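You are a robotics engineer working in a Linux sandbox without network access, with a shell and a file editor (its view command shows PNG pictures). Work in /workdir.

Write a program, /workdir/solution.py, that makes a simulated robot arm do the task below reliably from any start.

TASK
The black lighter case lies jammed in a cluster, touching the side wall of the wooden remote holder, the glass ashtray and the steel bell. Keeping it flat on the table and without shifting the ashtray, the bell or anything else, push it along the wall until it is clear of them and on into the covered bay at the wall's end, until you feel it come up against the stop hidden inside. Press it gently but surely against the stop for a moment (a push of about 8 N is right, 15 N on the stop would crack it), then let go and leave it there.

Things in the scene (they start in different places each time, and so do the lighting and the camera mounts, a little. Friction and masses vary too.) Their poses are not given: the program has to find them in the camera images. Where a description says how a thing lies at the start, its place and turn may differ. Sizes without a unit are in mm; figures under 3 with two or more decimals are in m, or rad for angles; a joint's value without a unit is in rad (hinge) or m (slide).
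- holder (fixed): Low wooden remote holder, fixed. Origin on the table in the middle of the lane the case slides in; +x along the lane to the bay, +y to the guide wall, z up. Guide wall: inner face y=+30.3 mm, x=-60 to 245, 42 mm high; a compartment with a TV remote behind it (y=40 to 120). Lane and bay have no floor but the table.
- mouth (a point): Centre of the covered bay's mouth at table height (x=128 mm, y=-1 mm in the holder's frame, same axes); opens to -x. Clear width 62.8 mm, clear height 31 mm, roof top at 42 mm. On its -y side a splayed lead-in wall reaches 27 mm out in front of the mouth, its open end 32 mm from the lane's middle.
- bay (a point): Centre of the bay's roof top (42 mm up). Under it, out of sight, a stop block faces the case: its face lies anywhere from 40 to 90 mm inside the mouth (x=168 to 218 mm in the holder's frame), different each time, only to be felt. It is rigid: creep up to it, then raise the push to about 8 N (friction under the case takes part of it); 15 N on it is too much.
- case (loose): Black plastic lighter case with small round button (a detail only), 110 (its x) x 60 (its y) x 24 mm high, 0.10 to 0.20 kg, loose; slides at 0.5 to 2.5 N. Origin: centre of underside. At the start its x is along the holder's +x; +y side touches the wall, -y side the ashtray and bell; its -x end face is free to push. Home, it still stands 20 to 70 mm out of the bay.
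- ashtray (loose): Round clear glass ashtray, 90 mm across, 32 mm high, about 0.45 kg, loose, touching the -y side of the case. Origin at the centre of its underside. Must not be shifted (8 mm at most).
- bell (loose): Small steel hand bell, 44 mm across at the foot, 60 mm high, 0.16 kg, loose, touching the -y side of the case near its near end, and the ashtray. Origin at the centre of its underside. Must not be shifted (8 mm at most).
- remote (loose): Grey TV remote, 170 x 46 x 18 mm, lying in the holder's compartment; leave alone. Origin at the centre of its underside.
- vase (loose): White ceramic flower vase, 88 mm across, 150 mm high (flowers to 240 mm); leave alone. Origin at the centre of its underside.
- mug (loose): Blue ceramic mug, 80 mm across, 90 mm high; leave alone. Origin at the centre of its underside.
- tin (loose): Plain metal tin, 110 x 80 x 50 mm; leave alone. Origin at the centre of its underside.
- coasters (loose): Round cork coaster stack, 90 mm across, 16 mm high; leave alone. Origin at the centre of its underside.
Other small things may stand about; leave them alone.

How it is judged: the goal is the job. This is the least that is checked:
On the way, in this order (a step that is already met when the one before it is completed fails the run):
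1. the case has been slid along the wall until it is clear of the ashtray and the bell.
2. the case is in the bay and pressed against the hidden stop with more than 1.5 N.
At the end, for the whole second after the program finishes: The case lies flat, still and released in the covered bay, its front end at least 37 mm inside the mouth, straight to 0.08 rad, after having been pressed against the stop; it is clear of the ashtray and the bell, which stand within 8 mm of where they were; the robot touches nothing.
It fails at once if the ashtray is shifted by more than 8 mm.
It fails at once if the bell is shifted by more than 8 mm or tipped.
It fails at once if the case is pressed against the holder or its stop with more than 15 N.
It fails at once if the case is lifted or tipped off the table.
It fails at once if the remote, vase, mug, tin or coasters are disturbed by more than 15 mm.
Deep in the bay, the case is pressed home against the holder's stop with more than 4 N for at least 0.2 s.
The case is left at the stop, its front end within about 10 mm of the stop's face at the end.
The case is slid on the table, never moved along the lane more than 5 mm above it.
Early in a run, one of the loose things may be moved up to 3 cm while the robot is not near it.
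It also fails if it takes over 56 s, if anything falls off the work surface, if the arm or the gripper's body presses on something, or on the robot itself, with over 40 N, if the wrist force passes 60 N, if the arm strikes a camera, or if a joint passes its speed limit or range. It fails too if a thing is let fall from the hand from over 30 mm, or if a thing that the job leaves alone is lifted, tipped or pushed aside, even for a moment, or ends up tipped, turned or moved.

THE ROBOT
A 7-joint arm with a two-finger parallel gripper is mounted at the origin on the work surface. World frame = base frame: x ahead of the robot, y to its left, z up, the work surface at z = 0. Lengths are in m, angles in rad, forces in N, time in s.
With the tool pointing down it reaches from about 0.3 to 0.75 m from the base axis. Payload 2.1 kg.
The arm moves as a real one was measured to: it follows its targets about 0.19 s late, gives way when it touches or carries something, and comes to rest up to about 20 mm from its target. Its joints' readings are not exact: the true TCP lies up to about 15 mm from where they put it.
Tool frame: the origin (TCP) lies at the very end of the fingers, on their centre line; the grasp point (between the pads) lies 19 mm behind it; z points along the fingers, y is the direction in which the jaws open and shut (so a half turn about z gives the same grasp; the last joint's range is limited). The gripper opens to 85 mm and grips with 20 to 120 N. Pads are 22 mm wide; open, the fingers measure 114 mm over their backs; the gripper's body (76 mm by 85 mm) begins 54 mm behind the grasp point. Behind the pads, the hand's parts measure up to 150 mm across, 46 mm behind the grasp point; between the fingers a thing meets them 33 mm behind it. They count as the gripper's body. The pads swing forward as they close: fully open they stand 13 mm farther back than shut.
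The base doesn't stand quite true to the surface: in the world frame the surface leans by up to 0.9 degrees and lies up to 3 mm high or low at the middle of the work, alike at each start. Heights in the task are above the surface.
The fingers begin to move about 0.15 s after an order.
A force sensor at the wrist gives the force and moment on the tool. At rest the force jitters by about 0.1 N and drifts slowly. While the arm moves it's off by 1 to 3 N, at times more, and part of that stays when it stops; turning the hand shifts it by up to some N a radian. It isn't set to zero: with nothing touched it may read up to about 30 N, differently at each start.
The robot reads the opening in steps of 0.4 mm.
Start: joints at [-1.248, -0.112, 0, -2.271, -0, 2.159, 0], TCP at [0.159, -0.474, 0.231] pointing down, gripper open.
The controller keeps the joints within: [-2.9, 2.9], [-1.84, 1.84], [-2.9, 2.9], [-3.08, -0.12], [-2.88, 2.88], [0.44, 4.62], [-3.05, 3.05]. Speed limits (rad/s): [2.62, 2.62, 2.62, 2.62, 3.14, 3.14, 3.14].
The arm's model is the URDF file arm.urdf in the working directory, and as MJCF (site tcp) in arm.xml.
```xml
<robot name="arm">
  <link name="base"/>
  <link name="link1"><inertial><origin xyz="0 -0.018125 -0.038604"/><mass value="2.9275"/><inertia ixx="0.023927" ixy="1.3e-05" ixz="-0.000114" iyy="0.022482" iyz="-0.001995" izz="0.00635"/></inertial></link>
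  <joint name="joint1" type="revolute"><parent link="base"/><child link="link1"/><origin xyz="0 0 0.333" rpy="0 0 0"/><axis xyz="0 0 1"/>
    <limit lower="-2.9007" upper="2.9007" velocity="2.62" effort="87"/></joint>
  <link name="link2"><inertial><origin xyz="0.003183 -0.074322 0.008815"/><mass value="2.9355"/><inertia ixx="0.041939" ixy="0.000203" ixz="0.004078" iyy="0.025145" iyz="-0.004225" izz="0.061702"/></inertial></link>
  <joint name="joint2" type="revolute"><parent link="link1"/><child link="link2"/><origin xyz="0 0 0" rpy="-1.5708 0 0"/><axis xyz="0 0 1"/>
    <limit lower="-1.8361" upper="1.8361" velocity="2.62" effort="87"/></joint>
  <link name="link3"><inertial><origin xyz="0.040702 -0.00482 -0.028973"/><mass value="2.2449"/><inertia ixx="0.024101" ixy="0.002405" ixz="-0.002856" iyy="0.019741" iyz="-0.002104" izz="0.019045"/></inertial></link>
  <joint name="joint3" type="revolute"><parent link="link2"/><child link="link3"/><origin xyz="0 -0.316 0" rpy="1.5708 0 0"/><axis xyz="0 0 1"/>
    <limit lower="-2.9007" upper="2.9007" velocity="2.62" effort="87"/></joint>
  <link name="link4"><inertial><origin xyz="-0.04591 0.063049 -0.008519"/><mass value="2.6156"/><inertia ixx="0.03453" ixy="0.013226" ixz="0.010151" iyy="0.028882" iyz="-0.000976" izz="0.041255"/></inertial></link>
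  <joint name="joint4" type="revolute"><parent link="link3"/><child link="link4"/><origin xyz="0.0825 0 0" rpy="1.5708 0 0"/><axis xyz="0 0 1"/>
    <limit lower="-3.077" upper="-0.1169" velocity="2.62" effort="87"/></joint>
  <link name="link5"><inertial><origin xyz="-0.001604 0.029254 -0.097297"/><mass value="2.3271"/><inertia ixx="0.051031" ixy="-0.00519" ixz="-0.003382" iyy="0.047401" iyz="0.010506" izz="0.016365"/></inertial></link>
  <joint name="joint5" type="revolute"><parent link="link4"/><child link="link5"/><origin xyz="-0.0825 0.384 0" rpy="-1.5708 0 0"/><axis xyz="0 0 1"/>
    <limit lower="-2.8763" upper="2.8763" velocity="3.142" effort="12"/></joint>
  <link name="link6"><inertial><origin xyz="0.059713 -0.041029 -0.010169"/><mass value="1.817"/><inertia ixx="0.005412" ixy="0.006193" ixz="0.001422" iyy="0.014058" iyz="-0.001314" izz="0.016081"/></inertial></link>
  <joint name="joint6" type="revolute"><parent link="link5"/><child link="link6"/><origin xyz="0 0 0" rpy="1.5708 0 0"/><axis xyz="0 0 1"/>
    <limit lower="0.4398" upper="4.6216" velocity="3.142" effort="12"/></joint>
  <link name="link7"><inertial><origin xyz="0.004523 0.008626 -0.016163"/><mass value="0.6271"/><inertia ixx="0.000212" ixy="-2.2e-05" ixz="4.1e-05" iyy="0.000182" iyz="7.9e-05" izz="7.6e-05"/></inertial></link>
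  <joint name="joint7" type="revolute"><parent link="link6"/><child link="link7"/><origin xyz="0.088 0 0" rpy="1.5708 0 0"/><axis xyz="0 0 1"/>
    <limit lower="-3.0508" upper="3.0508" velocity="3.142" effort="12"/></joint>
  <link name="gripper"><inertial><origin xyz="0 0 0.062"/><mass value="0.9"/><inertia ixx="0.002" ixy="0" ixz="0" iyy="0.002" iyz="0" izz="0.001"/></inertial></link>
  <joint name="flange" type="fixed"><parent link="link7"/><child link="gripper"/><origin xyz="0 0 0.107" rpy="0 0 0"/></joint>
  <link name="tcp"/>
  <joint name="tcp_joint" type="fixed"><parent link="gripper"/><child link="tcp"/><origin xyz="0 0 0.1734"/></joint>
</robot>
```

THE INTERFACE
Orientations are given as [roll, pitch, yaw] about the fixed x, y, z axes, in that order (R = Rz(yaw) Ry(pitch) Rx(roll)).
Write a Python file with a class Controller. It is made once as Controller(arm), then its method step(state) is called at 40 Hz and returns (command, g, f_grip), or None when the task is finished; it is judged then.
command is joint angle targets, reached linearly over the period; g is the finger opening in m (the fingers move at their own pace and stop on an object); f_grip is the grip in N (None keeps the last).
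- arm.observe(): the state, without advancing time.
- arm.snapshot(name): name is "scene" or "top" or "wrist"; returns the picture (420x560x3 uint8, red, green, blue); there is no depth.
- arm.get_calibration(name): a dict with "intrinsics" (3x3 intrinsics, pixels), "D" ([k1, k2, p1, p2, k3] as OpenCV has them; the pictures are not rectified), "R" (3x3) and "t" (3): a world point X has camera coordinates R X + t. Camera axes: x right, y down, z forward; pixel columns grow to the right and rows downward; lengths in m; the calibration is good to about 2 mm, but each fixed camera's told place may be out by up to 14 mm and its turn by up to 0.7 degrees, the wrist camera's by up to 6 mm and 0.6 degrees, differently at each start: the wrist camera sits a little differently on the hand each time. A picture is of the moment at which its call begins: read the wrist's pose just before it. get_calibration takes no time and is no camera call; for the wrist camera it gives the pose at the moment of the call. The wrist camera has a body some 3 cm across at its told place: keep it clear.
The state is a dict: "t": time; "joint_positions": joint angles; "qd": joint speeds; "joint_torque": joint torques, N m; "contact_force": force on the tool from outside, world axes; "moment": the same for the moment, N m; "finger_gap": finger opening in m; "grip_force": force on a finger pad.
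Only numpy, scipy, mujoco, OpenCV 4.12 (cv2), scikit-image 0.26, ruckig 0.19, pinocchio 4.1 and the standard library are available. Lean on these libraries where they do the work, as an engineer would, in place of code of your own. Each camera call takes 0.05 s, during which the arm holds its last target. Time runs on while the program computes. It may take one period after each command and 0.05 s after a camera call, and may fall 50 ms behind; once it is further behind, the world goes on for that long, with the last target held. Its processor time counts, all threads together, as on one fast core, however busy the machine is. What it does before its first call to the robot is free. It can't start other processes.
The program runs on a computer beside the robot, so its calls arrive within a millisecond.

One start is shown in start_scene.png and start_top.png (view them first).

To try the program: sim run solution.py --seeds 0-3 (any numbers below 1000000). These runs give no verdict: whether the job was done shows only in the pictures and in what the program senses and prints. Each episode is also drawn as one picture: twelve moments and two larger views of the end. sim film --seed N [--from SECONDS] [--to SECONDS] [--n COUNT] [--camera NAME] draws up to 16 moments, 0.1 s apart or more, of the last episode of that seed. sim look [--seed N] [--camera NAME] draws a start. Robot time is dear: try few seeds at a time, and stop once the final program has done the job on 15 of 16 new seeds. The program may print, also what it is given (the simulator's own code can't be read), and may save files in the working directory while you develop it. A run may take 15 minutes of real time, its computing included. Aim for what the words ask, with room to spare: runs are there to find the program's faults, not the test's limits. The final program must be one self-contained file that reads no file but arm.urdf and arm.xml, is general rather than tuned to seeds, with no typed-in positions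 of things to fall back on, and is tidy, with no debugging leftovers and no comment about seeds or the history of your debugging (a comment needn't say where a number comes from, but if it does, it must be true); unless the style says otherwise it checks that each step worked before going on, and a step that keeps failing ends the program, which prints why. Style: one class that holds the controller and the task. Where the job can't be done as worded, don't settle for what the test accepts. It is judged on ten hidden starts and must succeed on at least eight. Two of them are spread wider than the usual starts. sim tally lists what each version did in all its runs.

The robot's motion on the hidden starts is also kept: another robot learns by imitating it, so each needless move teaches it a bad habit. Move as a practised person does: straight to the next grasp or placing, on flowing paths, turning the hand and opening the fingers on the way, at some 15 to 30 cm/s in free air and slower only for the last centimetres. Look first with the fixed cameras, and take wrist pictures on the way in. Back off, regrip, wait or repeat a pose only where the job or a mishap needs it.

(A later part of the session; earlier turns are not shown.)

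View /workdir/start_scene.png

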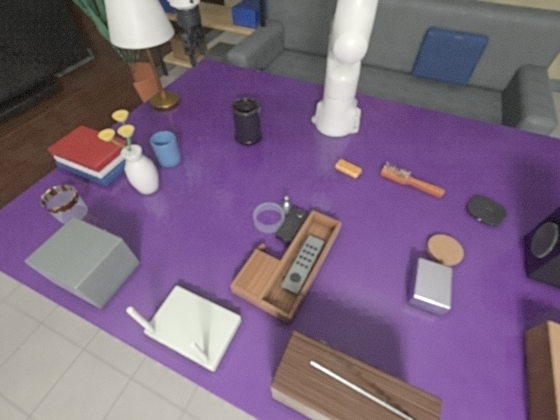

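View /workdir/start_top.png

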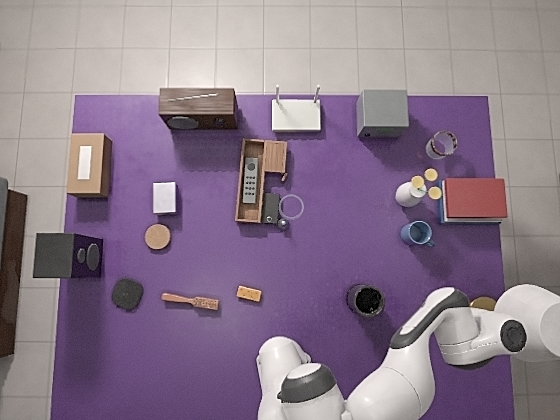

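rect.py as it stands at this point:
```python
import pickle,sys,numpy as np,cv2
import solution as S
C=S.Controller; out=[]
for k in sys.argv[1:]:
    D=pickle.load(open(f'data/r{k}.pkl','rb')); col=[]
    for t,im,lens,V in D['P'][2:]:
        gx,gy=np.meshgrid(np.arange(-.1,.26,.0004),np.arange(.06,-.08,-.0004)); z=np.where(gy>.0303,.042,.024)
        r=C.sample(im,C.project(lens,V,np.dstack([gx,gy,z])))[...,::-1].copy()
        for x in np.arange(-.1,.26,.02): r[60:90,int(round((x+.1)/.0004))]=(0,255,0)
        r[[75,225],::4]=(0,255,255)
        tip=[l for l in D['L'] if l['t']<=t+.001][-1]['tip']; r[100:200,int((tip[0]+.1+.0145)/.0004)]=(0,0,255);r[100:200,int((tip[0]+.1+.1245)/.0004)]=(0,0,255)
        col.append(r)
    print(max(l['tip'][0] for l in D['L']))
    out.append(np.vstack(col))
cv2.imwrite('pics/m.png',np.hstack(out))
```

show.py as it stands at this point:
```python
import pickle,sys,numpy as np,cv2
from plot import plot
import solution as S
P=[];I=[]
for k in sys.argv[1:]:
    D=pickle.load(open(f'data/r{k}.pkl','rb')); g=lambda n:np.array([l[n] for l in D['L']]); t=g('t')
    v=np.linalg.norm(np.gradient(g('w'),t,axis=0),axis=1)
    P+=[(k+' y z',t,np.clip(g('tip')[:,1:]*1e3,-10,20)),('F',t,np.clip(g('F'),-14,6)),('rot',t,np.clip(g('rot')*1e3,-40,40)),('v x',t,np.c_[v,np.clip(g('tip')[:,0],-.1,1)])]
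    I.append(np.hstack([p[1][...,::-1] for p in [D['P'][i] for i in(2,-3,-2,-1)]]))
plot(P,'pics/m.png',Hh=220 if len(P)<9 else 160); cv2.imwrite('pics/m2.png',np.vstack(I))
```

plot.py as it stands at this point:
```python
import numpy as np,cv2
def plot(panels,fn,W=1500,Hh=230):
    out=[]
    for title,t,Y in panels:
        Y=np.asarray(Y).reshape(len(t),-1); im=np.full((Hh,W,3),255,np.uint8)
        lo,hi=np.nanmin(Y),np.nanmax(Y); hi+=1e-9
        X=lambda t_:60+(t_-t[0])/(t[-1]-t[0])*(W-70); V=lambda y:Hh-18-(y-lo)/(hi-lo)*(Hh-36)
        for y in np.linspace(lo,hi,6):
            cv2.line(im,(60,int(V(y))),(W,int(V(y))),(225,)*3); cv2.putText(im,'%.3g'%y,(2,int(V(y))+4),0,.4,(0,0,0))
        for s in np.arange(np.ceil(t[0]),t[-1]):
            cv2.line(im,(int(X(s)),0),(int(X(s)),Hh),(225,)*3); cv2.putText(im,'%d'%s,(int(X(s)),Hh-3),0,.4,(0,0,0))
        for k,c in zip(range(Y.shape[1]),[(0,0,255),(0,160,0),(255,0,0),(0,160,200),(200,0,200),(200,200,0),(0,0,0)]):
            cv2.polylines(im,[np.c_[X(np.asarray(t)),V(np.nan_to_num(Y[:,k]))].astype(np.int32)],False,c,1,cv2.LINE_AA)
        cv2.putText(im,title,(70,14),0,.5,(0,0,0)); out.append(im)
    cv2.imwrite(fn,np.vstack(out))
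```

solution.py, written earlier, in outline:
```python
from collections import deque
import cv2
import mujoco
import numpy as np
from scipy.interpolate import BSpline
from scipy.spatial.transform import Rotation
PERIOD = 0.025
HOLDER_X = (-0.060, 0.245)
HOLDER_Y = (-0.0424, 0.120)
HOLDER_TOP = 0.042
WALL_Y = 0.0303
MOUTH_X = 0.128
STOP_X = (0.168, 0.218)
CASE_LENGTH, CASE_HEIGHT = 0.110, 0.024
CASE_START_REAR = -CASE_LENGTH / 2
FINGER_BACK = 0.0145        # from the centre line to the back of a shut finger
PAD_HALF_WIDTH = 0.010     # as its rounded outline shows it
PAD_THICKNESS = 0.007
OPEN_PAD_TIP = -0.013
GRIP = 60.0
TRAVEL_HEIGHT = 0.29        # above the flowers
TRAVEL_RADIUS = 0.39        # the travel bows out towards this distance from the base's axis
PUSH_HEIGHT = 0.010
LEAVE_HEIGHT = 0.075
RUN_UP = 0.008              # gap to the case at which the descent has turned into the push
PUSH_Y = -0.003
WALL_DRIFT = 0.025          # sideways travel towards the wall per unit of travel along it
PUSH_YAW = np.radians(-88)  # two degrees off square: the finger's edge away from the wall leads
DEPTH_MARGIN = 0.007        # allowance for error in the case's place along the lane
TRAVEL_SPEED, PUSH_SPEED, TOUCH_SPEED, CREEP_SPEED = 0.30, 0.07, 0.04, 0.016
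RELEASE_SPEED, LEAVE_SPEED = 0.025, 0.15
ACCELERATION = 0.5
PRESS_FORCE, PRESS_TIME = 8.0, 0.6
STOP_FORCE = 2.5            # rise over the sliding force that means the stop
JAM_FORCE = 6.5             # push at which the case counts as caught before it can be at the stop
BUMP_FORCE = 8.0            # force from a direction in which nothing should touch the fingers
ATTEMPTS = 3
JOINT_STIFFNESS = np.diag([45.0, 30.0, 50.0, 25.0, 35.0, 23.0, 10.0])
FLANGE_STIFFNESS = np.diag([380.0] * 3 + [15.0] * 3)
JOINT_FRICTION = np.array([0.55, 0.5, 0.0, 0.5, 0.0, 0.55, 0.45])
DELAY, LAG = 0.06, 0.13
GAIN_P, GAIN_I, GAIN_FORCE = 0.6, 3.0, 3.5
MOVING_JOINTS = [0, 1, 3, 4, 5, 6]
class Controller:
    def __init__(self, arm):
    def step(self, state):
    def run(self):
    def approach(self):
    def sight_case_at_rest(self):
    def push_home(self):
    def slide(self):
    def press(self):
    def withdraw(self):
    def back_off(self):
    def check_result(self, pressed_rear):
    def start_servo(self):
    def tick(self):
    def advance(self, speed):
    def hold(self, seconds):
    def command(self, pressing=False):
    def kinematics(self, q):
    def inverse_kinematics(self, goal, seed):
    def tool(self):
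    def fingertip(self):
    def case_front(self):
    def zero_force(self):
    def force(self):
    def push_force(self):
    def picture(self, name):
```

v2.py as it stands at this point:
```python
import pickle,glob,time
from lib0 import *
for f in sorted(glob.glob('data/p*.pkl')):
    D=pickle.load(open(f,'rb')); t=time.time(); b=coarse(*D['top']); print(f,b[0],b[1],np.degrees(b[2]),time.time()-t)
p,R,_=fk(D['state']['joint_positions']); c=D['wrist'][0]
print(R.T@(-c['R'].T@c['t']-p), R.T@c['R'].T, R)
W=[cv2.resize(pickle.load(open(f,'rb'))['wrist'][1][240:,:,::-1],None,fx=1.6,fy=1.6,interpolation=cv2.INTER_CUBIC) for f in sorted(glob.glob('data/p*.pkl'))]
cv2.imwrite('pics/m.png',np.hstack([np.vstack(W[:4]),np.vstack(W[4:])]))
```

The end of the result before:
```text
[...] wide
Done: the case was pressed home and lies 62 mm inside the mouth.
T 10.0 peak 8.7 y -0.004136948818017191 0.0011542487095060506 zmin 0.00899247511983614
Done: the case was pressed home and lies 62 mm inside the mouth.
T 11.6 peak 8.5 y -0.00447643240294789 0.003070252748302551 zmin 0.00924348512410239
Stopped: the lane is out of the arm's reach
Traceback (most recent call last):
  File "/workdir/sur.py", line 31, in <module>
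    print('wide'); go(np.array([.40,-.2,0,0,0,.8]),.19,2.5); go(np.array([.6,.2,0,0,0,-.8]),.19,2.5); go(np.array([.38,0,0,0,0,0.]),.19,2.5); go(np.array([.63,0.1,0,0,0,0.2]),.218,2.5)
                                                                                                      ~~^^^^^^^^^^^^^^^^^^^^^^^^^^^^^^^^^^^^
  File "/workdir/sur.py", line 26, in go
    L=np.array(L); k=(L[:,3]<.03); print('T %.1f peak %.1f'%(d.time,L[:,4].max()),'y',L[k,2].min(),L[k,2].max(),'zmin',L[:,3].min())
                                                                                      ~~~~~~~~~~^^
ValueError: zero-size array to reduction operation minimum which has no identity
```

```bash
cd /workdir; sim run solution.py --seeds 100-105
```

```text
seed 100: ran (14.42 s)
  peaks (forces smoothed over 0.04 s; joint_speed as a share of its limit): {'wrist_N': 10.01, 'joint_speed': 0.39}
  printed:
    Done: the case was pressed home and lies 88 mm inside the mouth.
seed 101: ran (11.62 s)
  peaks (forces smoothed over 0.04 s; joint_speed as a share of its limit): {'wrist_N': 9.2, 'joint_speed': 0.34}
  printed:
    Done: the case was pressed home and lies 54 mm inside the mouth.
seed 102: ran (13.49 s, 0.09 s of it while the program computed)
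  peaks (forces smoothed over 0.04 s; joint_speed as a share of its limit): {'wrist_N': 9.75, 'joint_speed': 0.36}
  printed:
    Done: the case was pressed home and lies 74 mm inside the mouth.
seed 103: ran (13.82 s, 0.05 s of it while the program computed)
  peaks (forces smoothed over 0.04 s; joint_speed as a share of its limit): {'wrist_N': 9.43, 'joint_speed': 0.34}
  printed:
    Done: the case was pressed home and lies 83 mm inside the mouth.
seed 104: ran (12.07 s)
  peaks (forces smoothed over 0.04 s; joint_speed as a share of its limit): {'wrist_N': 9.95, 'joint_speed': 0.38}
  printed:
    Done: the case was pressed home and lies 58 mm inside the mouth.
seed 105: ran (12.57 s)
  peaks (forces smoothed over 0.04 s; joint_speed as a share of its limit): {'wrist_N': 9.96, 'joint_speed': 0.32}
  printed:
    Done: the case was pressed home and lies 58 mm inside the mouth.
seed 100 drawn, picture: /workdir/pics/film_22_100.png
seed 101 drawn, picture: /workdir/pics/film_22_101.png
seed 102 drawn, picture: /workdir/pics/film_22_102.png
seed 103 drawn, picture: /workdir/pics/film_22_103.png
seed 104 drawn, picture: /workdir/pics/film_22_104.png
seed 105 drawn, picture: /workdir/pics/film_22_105.png
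6 run
```

```bash
cd /workdir; cat > sheet.py <<'E'
import sys,glob,cv2,numpy as np
T=[]
for s in sys.argv[1:]:
    im=cv2.imread(sorted(glob.glob(f'pics/film_*_{s}.png'))[-1]); a=im[:225,:300]; b=im[450:675,900:]
    t=np.hstack([np.vstack([a,b]),im[675:,:600]]); cv2.putText(t,s,(500,20),0,.7,(255,255,255),2); T.append(t)
cv2.imwrite('pics/m.png',np.vstack([np.hstack(T[i:i+2]) for i in range(0,len(T),2)]))
E
python sheet.py 100 101 102 103 104 105; sim film --seed 100 --from 3.6 --to 6.6 --n 8 --camera wrist;  sim film --seed 101 --from 7.4 --to 10.4 --n 12 --camera wrist
```

View /workdir/pics/m.png

```text
picture: /workdir/pics/part_0_100.png
picture: /workdir/pics/part_1_101.png
```

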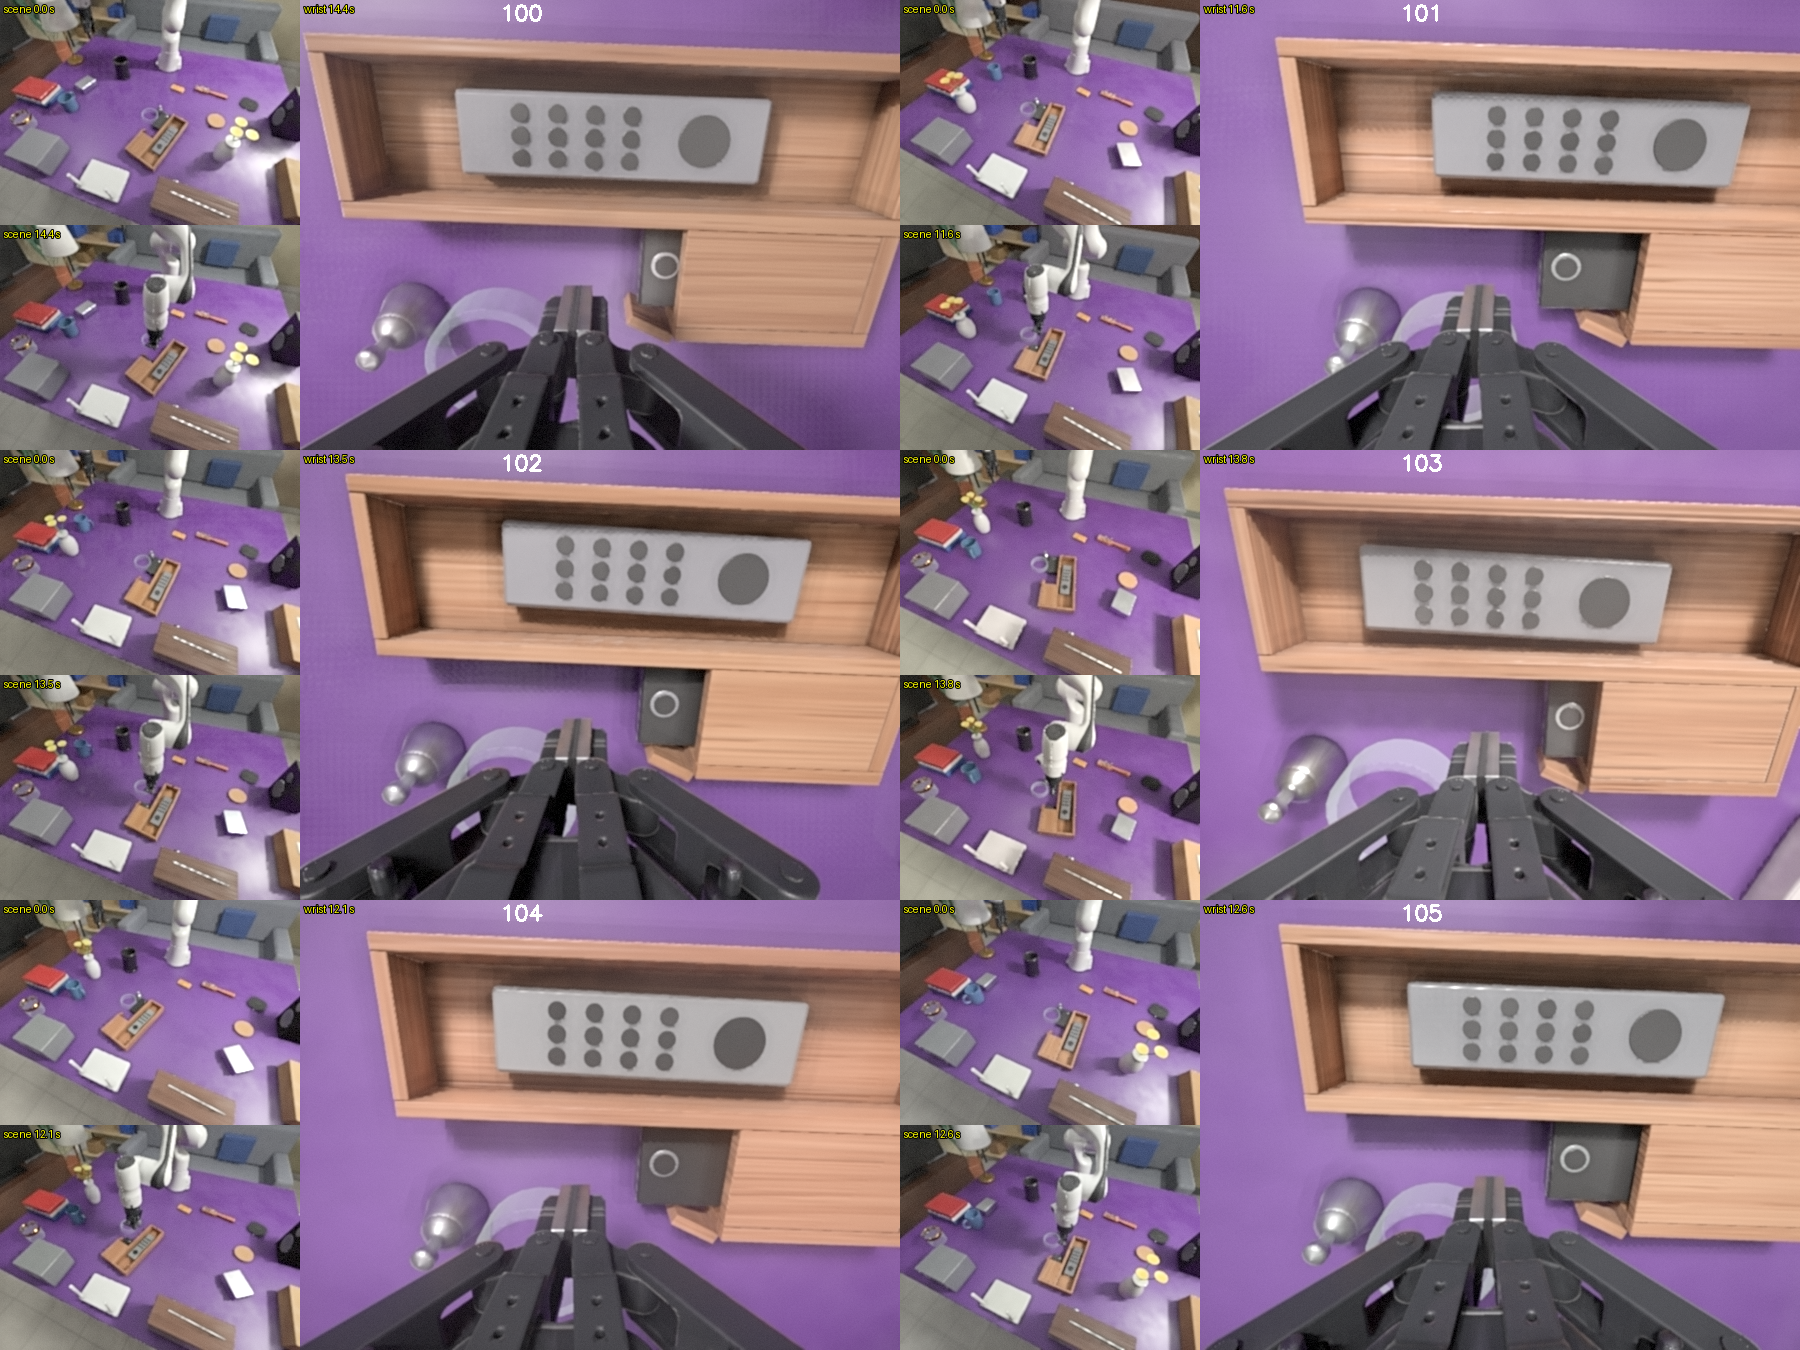

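View /workdir/pics/part_0_100.png

View /workdir/pics/part_1_101.png

```bash
cd /workdir; sim run solution.py --seeds 106-110 | grep -v drawn; sim run solution.py --seeds 111-115 | grep -v drawn; python sheet.py 106 107 108 109 110 111; cp pics/m.png pics/m2.png; python sheet.py 112 113 114 115
```

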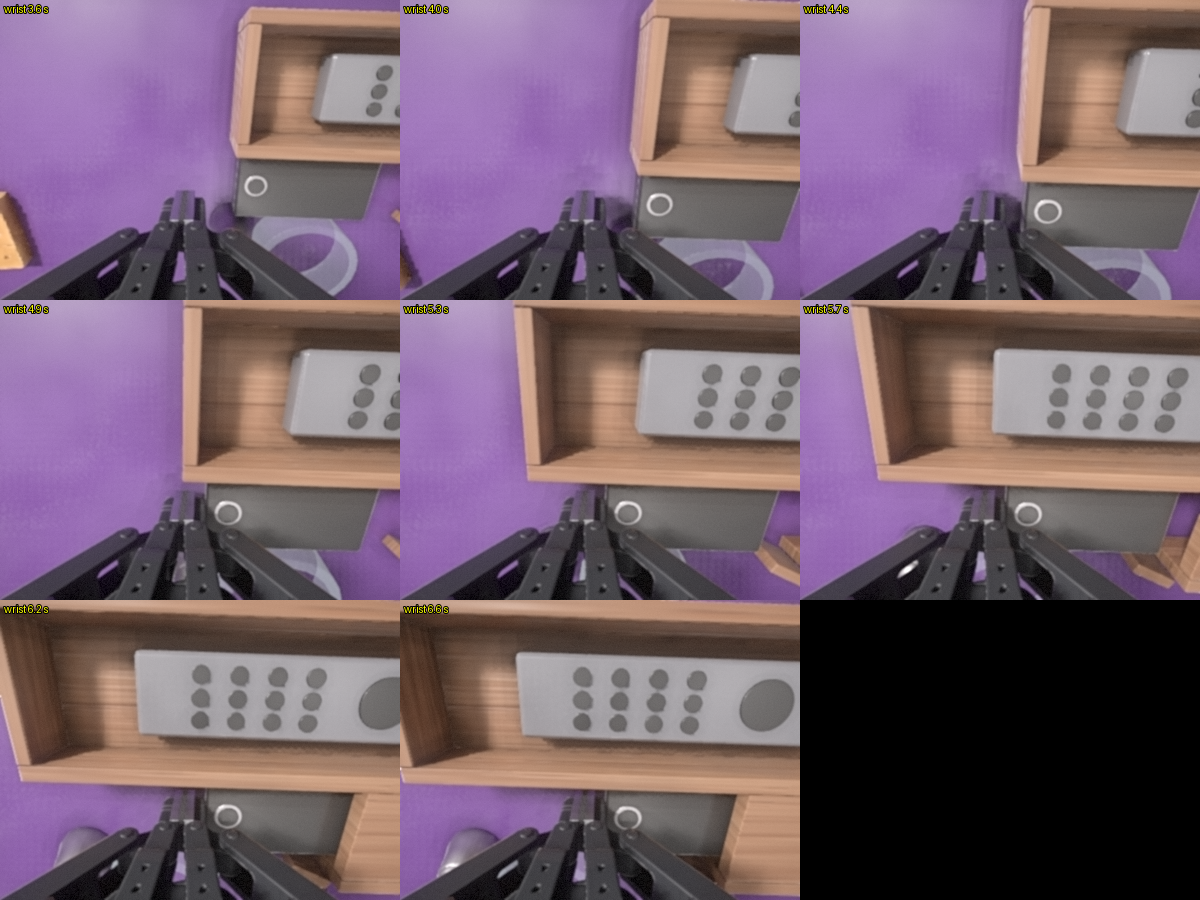

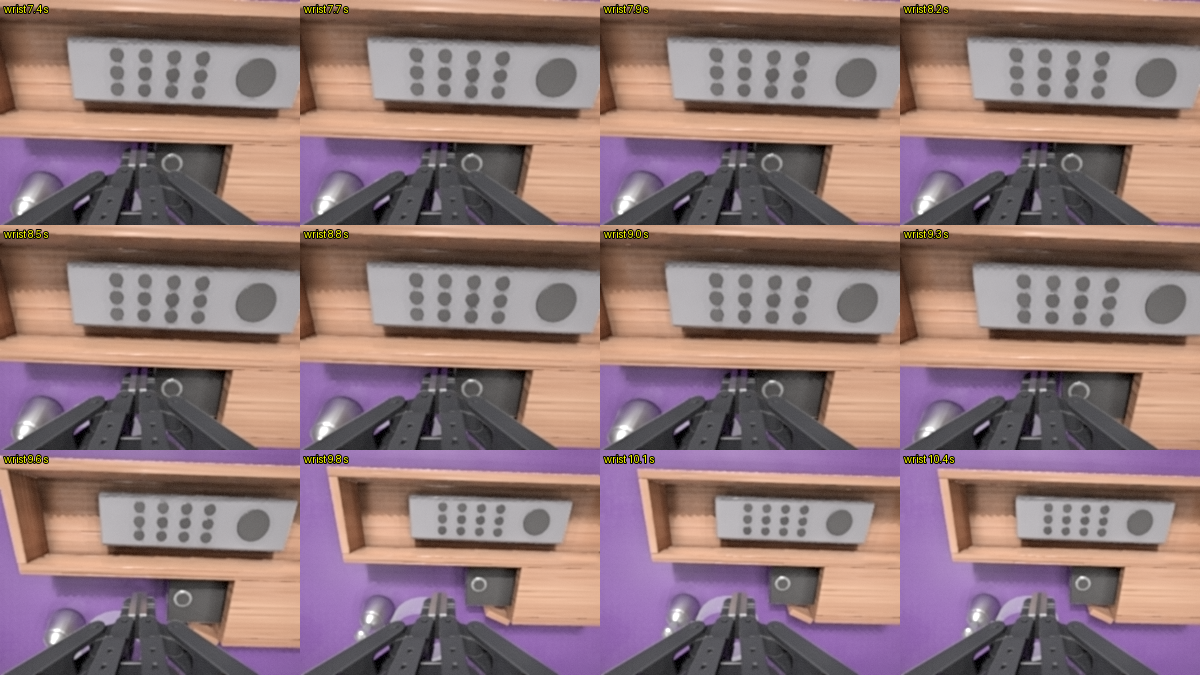

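```text
seed 106: ran (13.82 s)
  peaks (forces smoothed over 0.04 s; joint_speed as a share of its limit): {'wrist_N': 11.16, 'joint_speed': 0.32}
  printed:
    Stopped: the case is seen 79 mm inside the mouth, not at the stop
seed 107: ran (12.45 s)
  peaks (forces smoothed over 0.04 s; joint_speed as a share of its limit): {'wrist_N': 9.87, 'joint_speed': 0.33}
  printed:
    Done: the case was pressed home and lies 64 mm inside the mouth.
seed 108: ran (11.57 s)
  peaks (forces smoothed over 0.04 s; joint_speed as a share of its limit): {'wrist_N': 9.34, 'joint_speed': 0.35}
  printed:
    Done: the case was pressed home and lies 52 mm inside the mouth.
seed 109: ran (12.82 s)
  peaks (forces smoothed over 0.04 s; joint_speed as a share of its limit): {'wrist_N': 10.73, 'joint_speed': 0.34}
  printed:
    Done: the case was pressed home and lies 69 mm inside the mouth.
seed 110: ran (11.95 s)
  peaks (forces smoothed over 0.04 s; joint_speed as a share of its limit): {'wrist_N': 10.29, 'joint_speed': 0.33}
  printed:
    Done: the case was pressed home and lies 51 mm inside the mouth.
5 run
seed 111: ran (13.3 s)
  peaks (forces smoothed over 0.04 s; joint_speed as a share of its limit): {'wrist_N': 9.9, 'joint_speed': 0.31}
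  printed:
    Done: the case was pressed home and lies 78 mm inside the mouth.
seed 112: ran (11.37 s, 0.05 s of it while the program computed)
  peaks (forces smoothed over 0.04 s; joint_speed as a share of its limit): {'wrist_N': 8.89, 'joint_speed': 0.41}
  printed:
    Done: the case was pressed home and lies 44 mm inside the mouth.
seed 113: ran (12.17 s)
  peaks (forces smoothed over 0.04 s; joint_speed as a share of its limit): {'wrist_N': 9.95, 'joint_speed': 0.33}
  printed:
    Done: the case was pressed home and lies 63 mm inside the mouth.
seed 114: ran (12.02 s, 0.07 s of it while the program computed)
  peaks (forces smoothed over 0.04 s; joint_speed as a share of its limit): {'wrist_N': 8.45, 'joint_speed': 0.34}
  printed:
    Done: the case was pressed home and lies 71 mm inside the mouth.
seed 115: ran (10.87 s)
  peaks (forces smoothed over 0.04 s; joint_speed as a share of its limit): {'wrist_N': 9.38, 'joint_speed': 0.34}
  printed:
    Done: the case was pressed home and lies 40 mm inside the mouth.
5 run
```

View /workdir/pics/m2.png

View /workdir/pics/m.png

```bash
cd /workdir; cat solution.py wrap.txt > dev.py; sim run dev.py --seeds 106 | tee out.txt; k=$(grep -oP 'log \K\d+' out.txt); cp pics/m.png pics/s2.png; cp pics/m2.png pics/s1.png; python rect.py $k; mv pics/m.png pics/r.png; python show.py $k; mv pics/m.png pics/p.png; cp pics/s2.png pics/m.png; mv pics/m2.png pics/w.png; cp pics/s1.png pics/m2.png
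```

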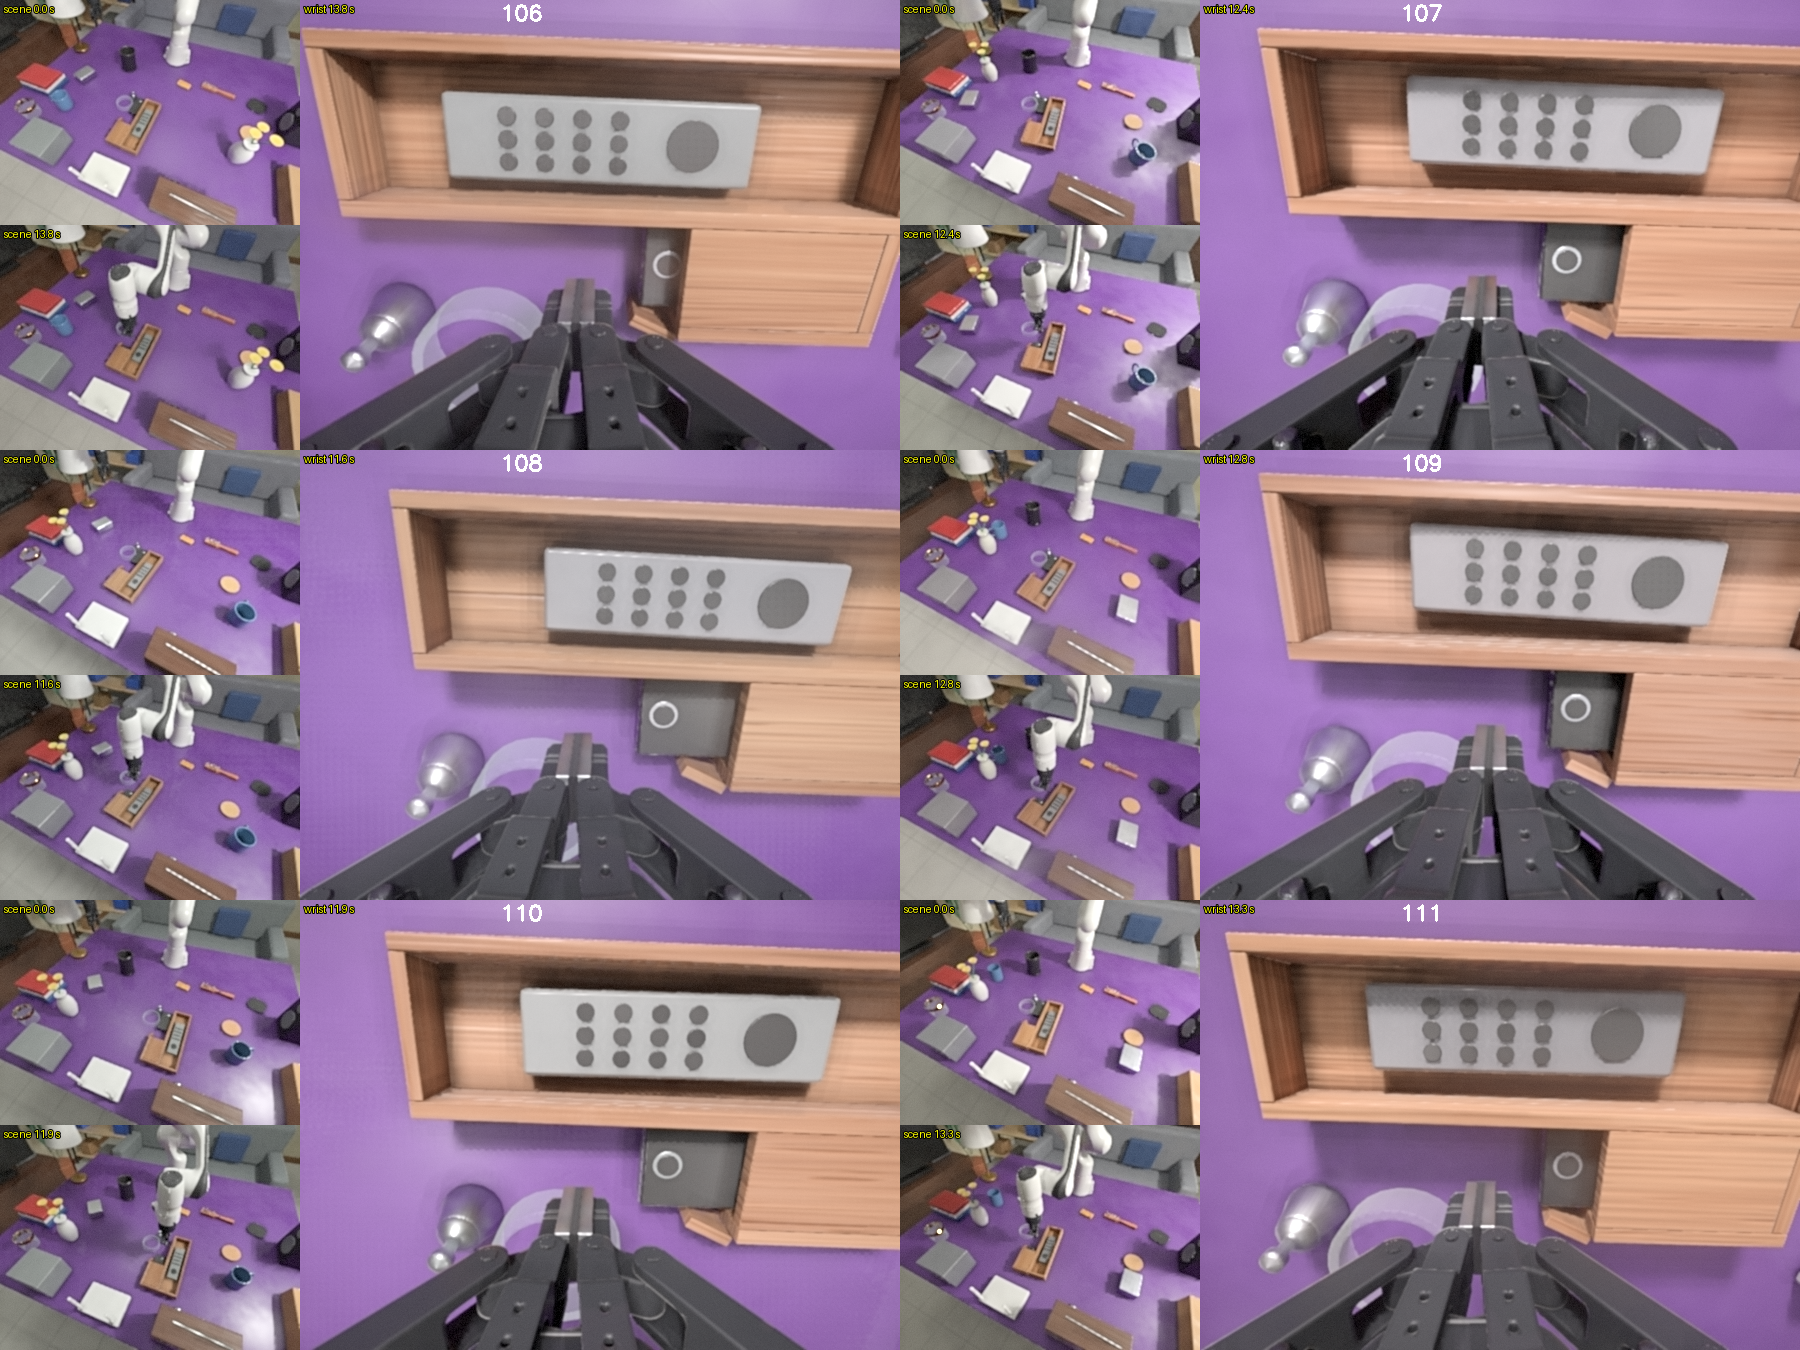

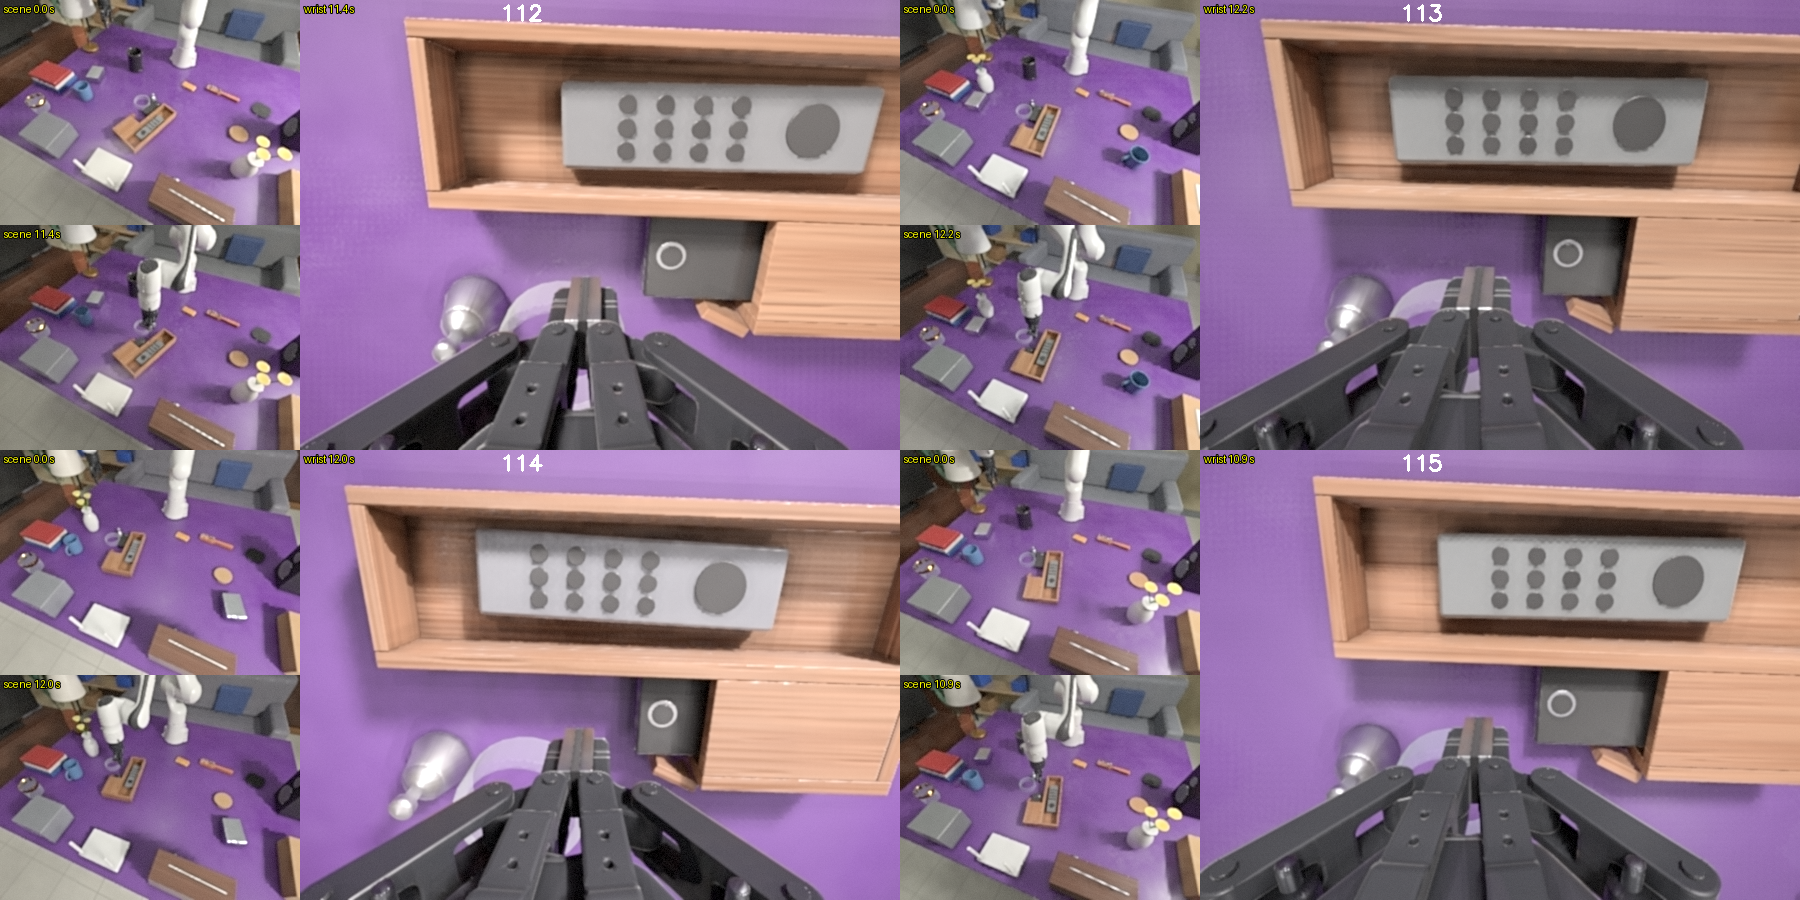

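```text
seed 106: ran (13.92 s)
  peaks (forces smoothed over 0.04 s; joint_speed as a share of its limit): {'wrist_N': 11.23, 'joint_speed': 0.32}
  printed:
      t 2.23 tip [-105.5  -10.9  236.4] holder [514.7 -80.8   2.9  -7.8 -13.  -19.6] rear -0.06649999999999995
      t 2.50 tip [-110.9  -14.9  146.4] holder [518.1 -78.1   1.9 -11.3 -16.2 -17.4] rear -0.06849999999999995
      t 2.83 tip [-112.7   -4.5   83.4] holder [521.4 -76.2   1.9 -12.9 -15.6 -16.1] rear -0.07049999999999995
      t 5.30 tip [-13.5  -1.5   9.9] holder [513.3 -76.2   2.9  -9.2 -17.5 -15.5] rear -0.021499999999999908
      t 5.88 tip [30.5 -1.3  9. ] holder [513.3 -76.8   3.3  -9.  -18.  -15.8] rear 0.014500000000000124
      t 12.53 tip [69.4  2.6 74.3] holder [512.7 -80.1   2.  -16.4 -24.2 -15.4] rear 0.0965000000000002
    Stopped: the case is seen 79 mm inside the mouth, not at the stop
      log 194249
seed 106 drawn, picture: /workdir/pics/film_33_106.png
1 run
0.09252544059457912
```

View /workdir/pics/r.png

View /workdir/pics/p.png

```bash
cd /workdir; cat > prof.py <<'E'
import pickle,glob,numpy as np,cv2
import solution as S
from plot import plot
C=S.Controller; P=[]
for f in sorted(glob.glob('data/r*.pkl')):
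    D=pickle.load(open(f,'rb')); t,im,lens,V=D['P'][-1]; im=im.astype(np.float32)
    x,y=np.meshgrid(np.arange(.03,.135,.0005),np.linspace(-.008,.012,9)); c=np.median(C.sample(im,C.project(lens,V,np.dstack([x,y,x*0+.024]))),0)
    P.append((f+' felt %.1f'%(1e3*max(l['tip'][0] for l in D['L'])+14.5),x[0]*100,np.c_[c[:,2]-c[:,1],300*(c[:,2]-c[:,1])/(c.sum(1)+10),c[:,1]]))
plot(P,'pics/m.png')
E
python prof.py
```

View /workdir/pics/m.png

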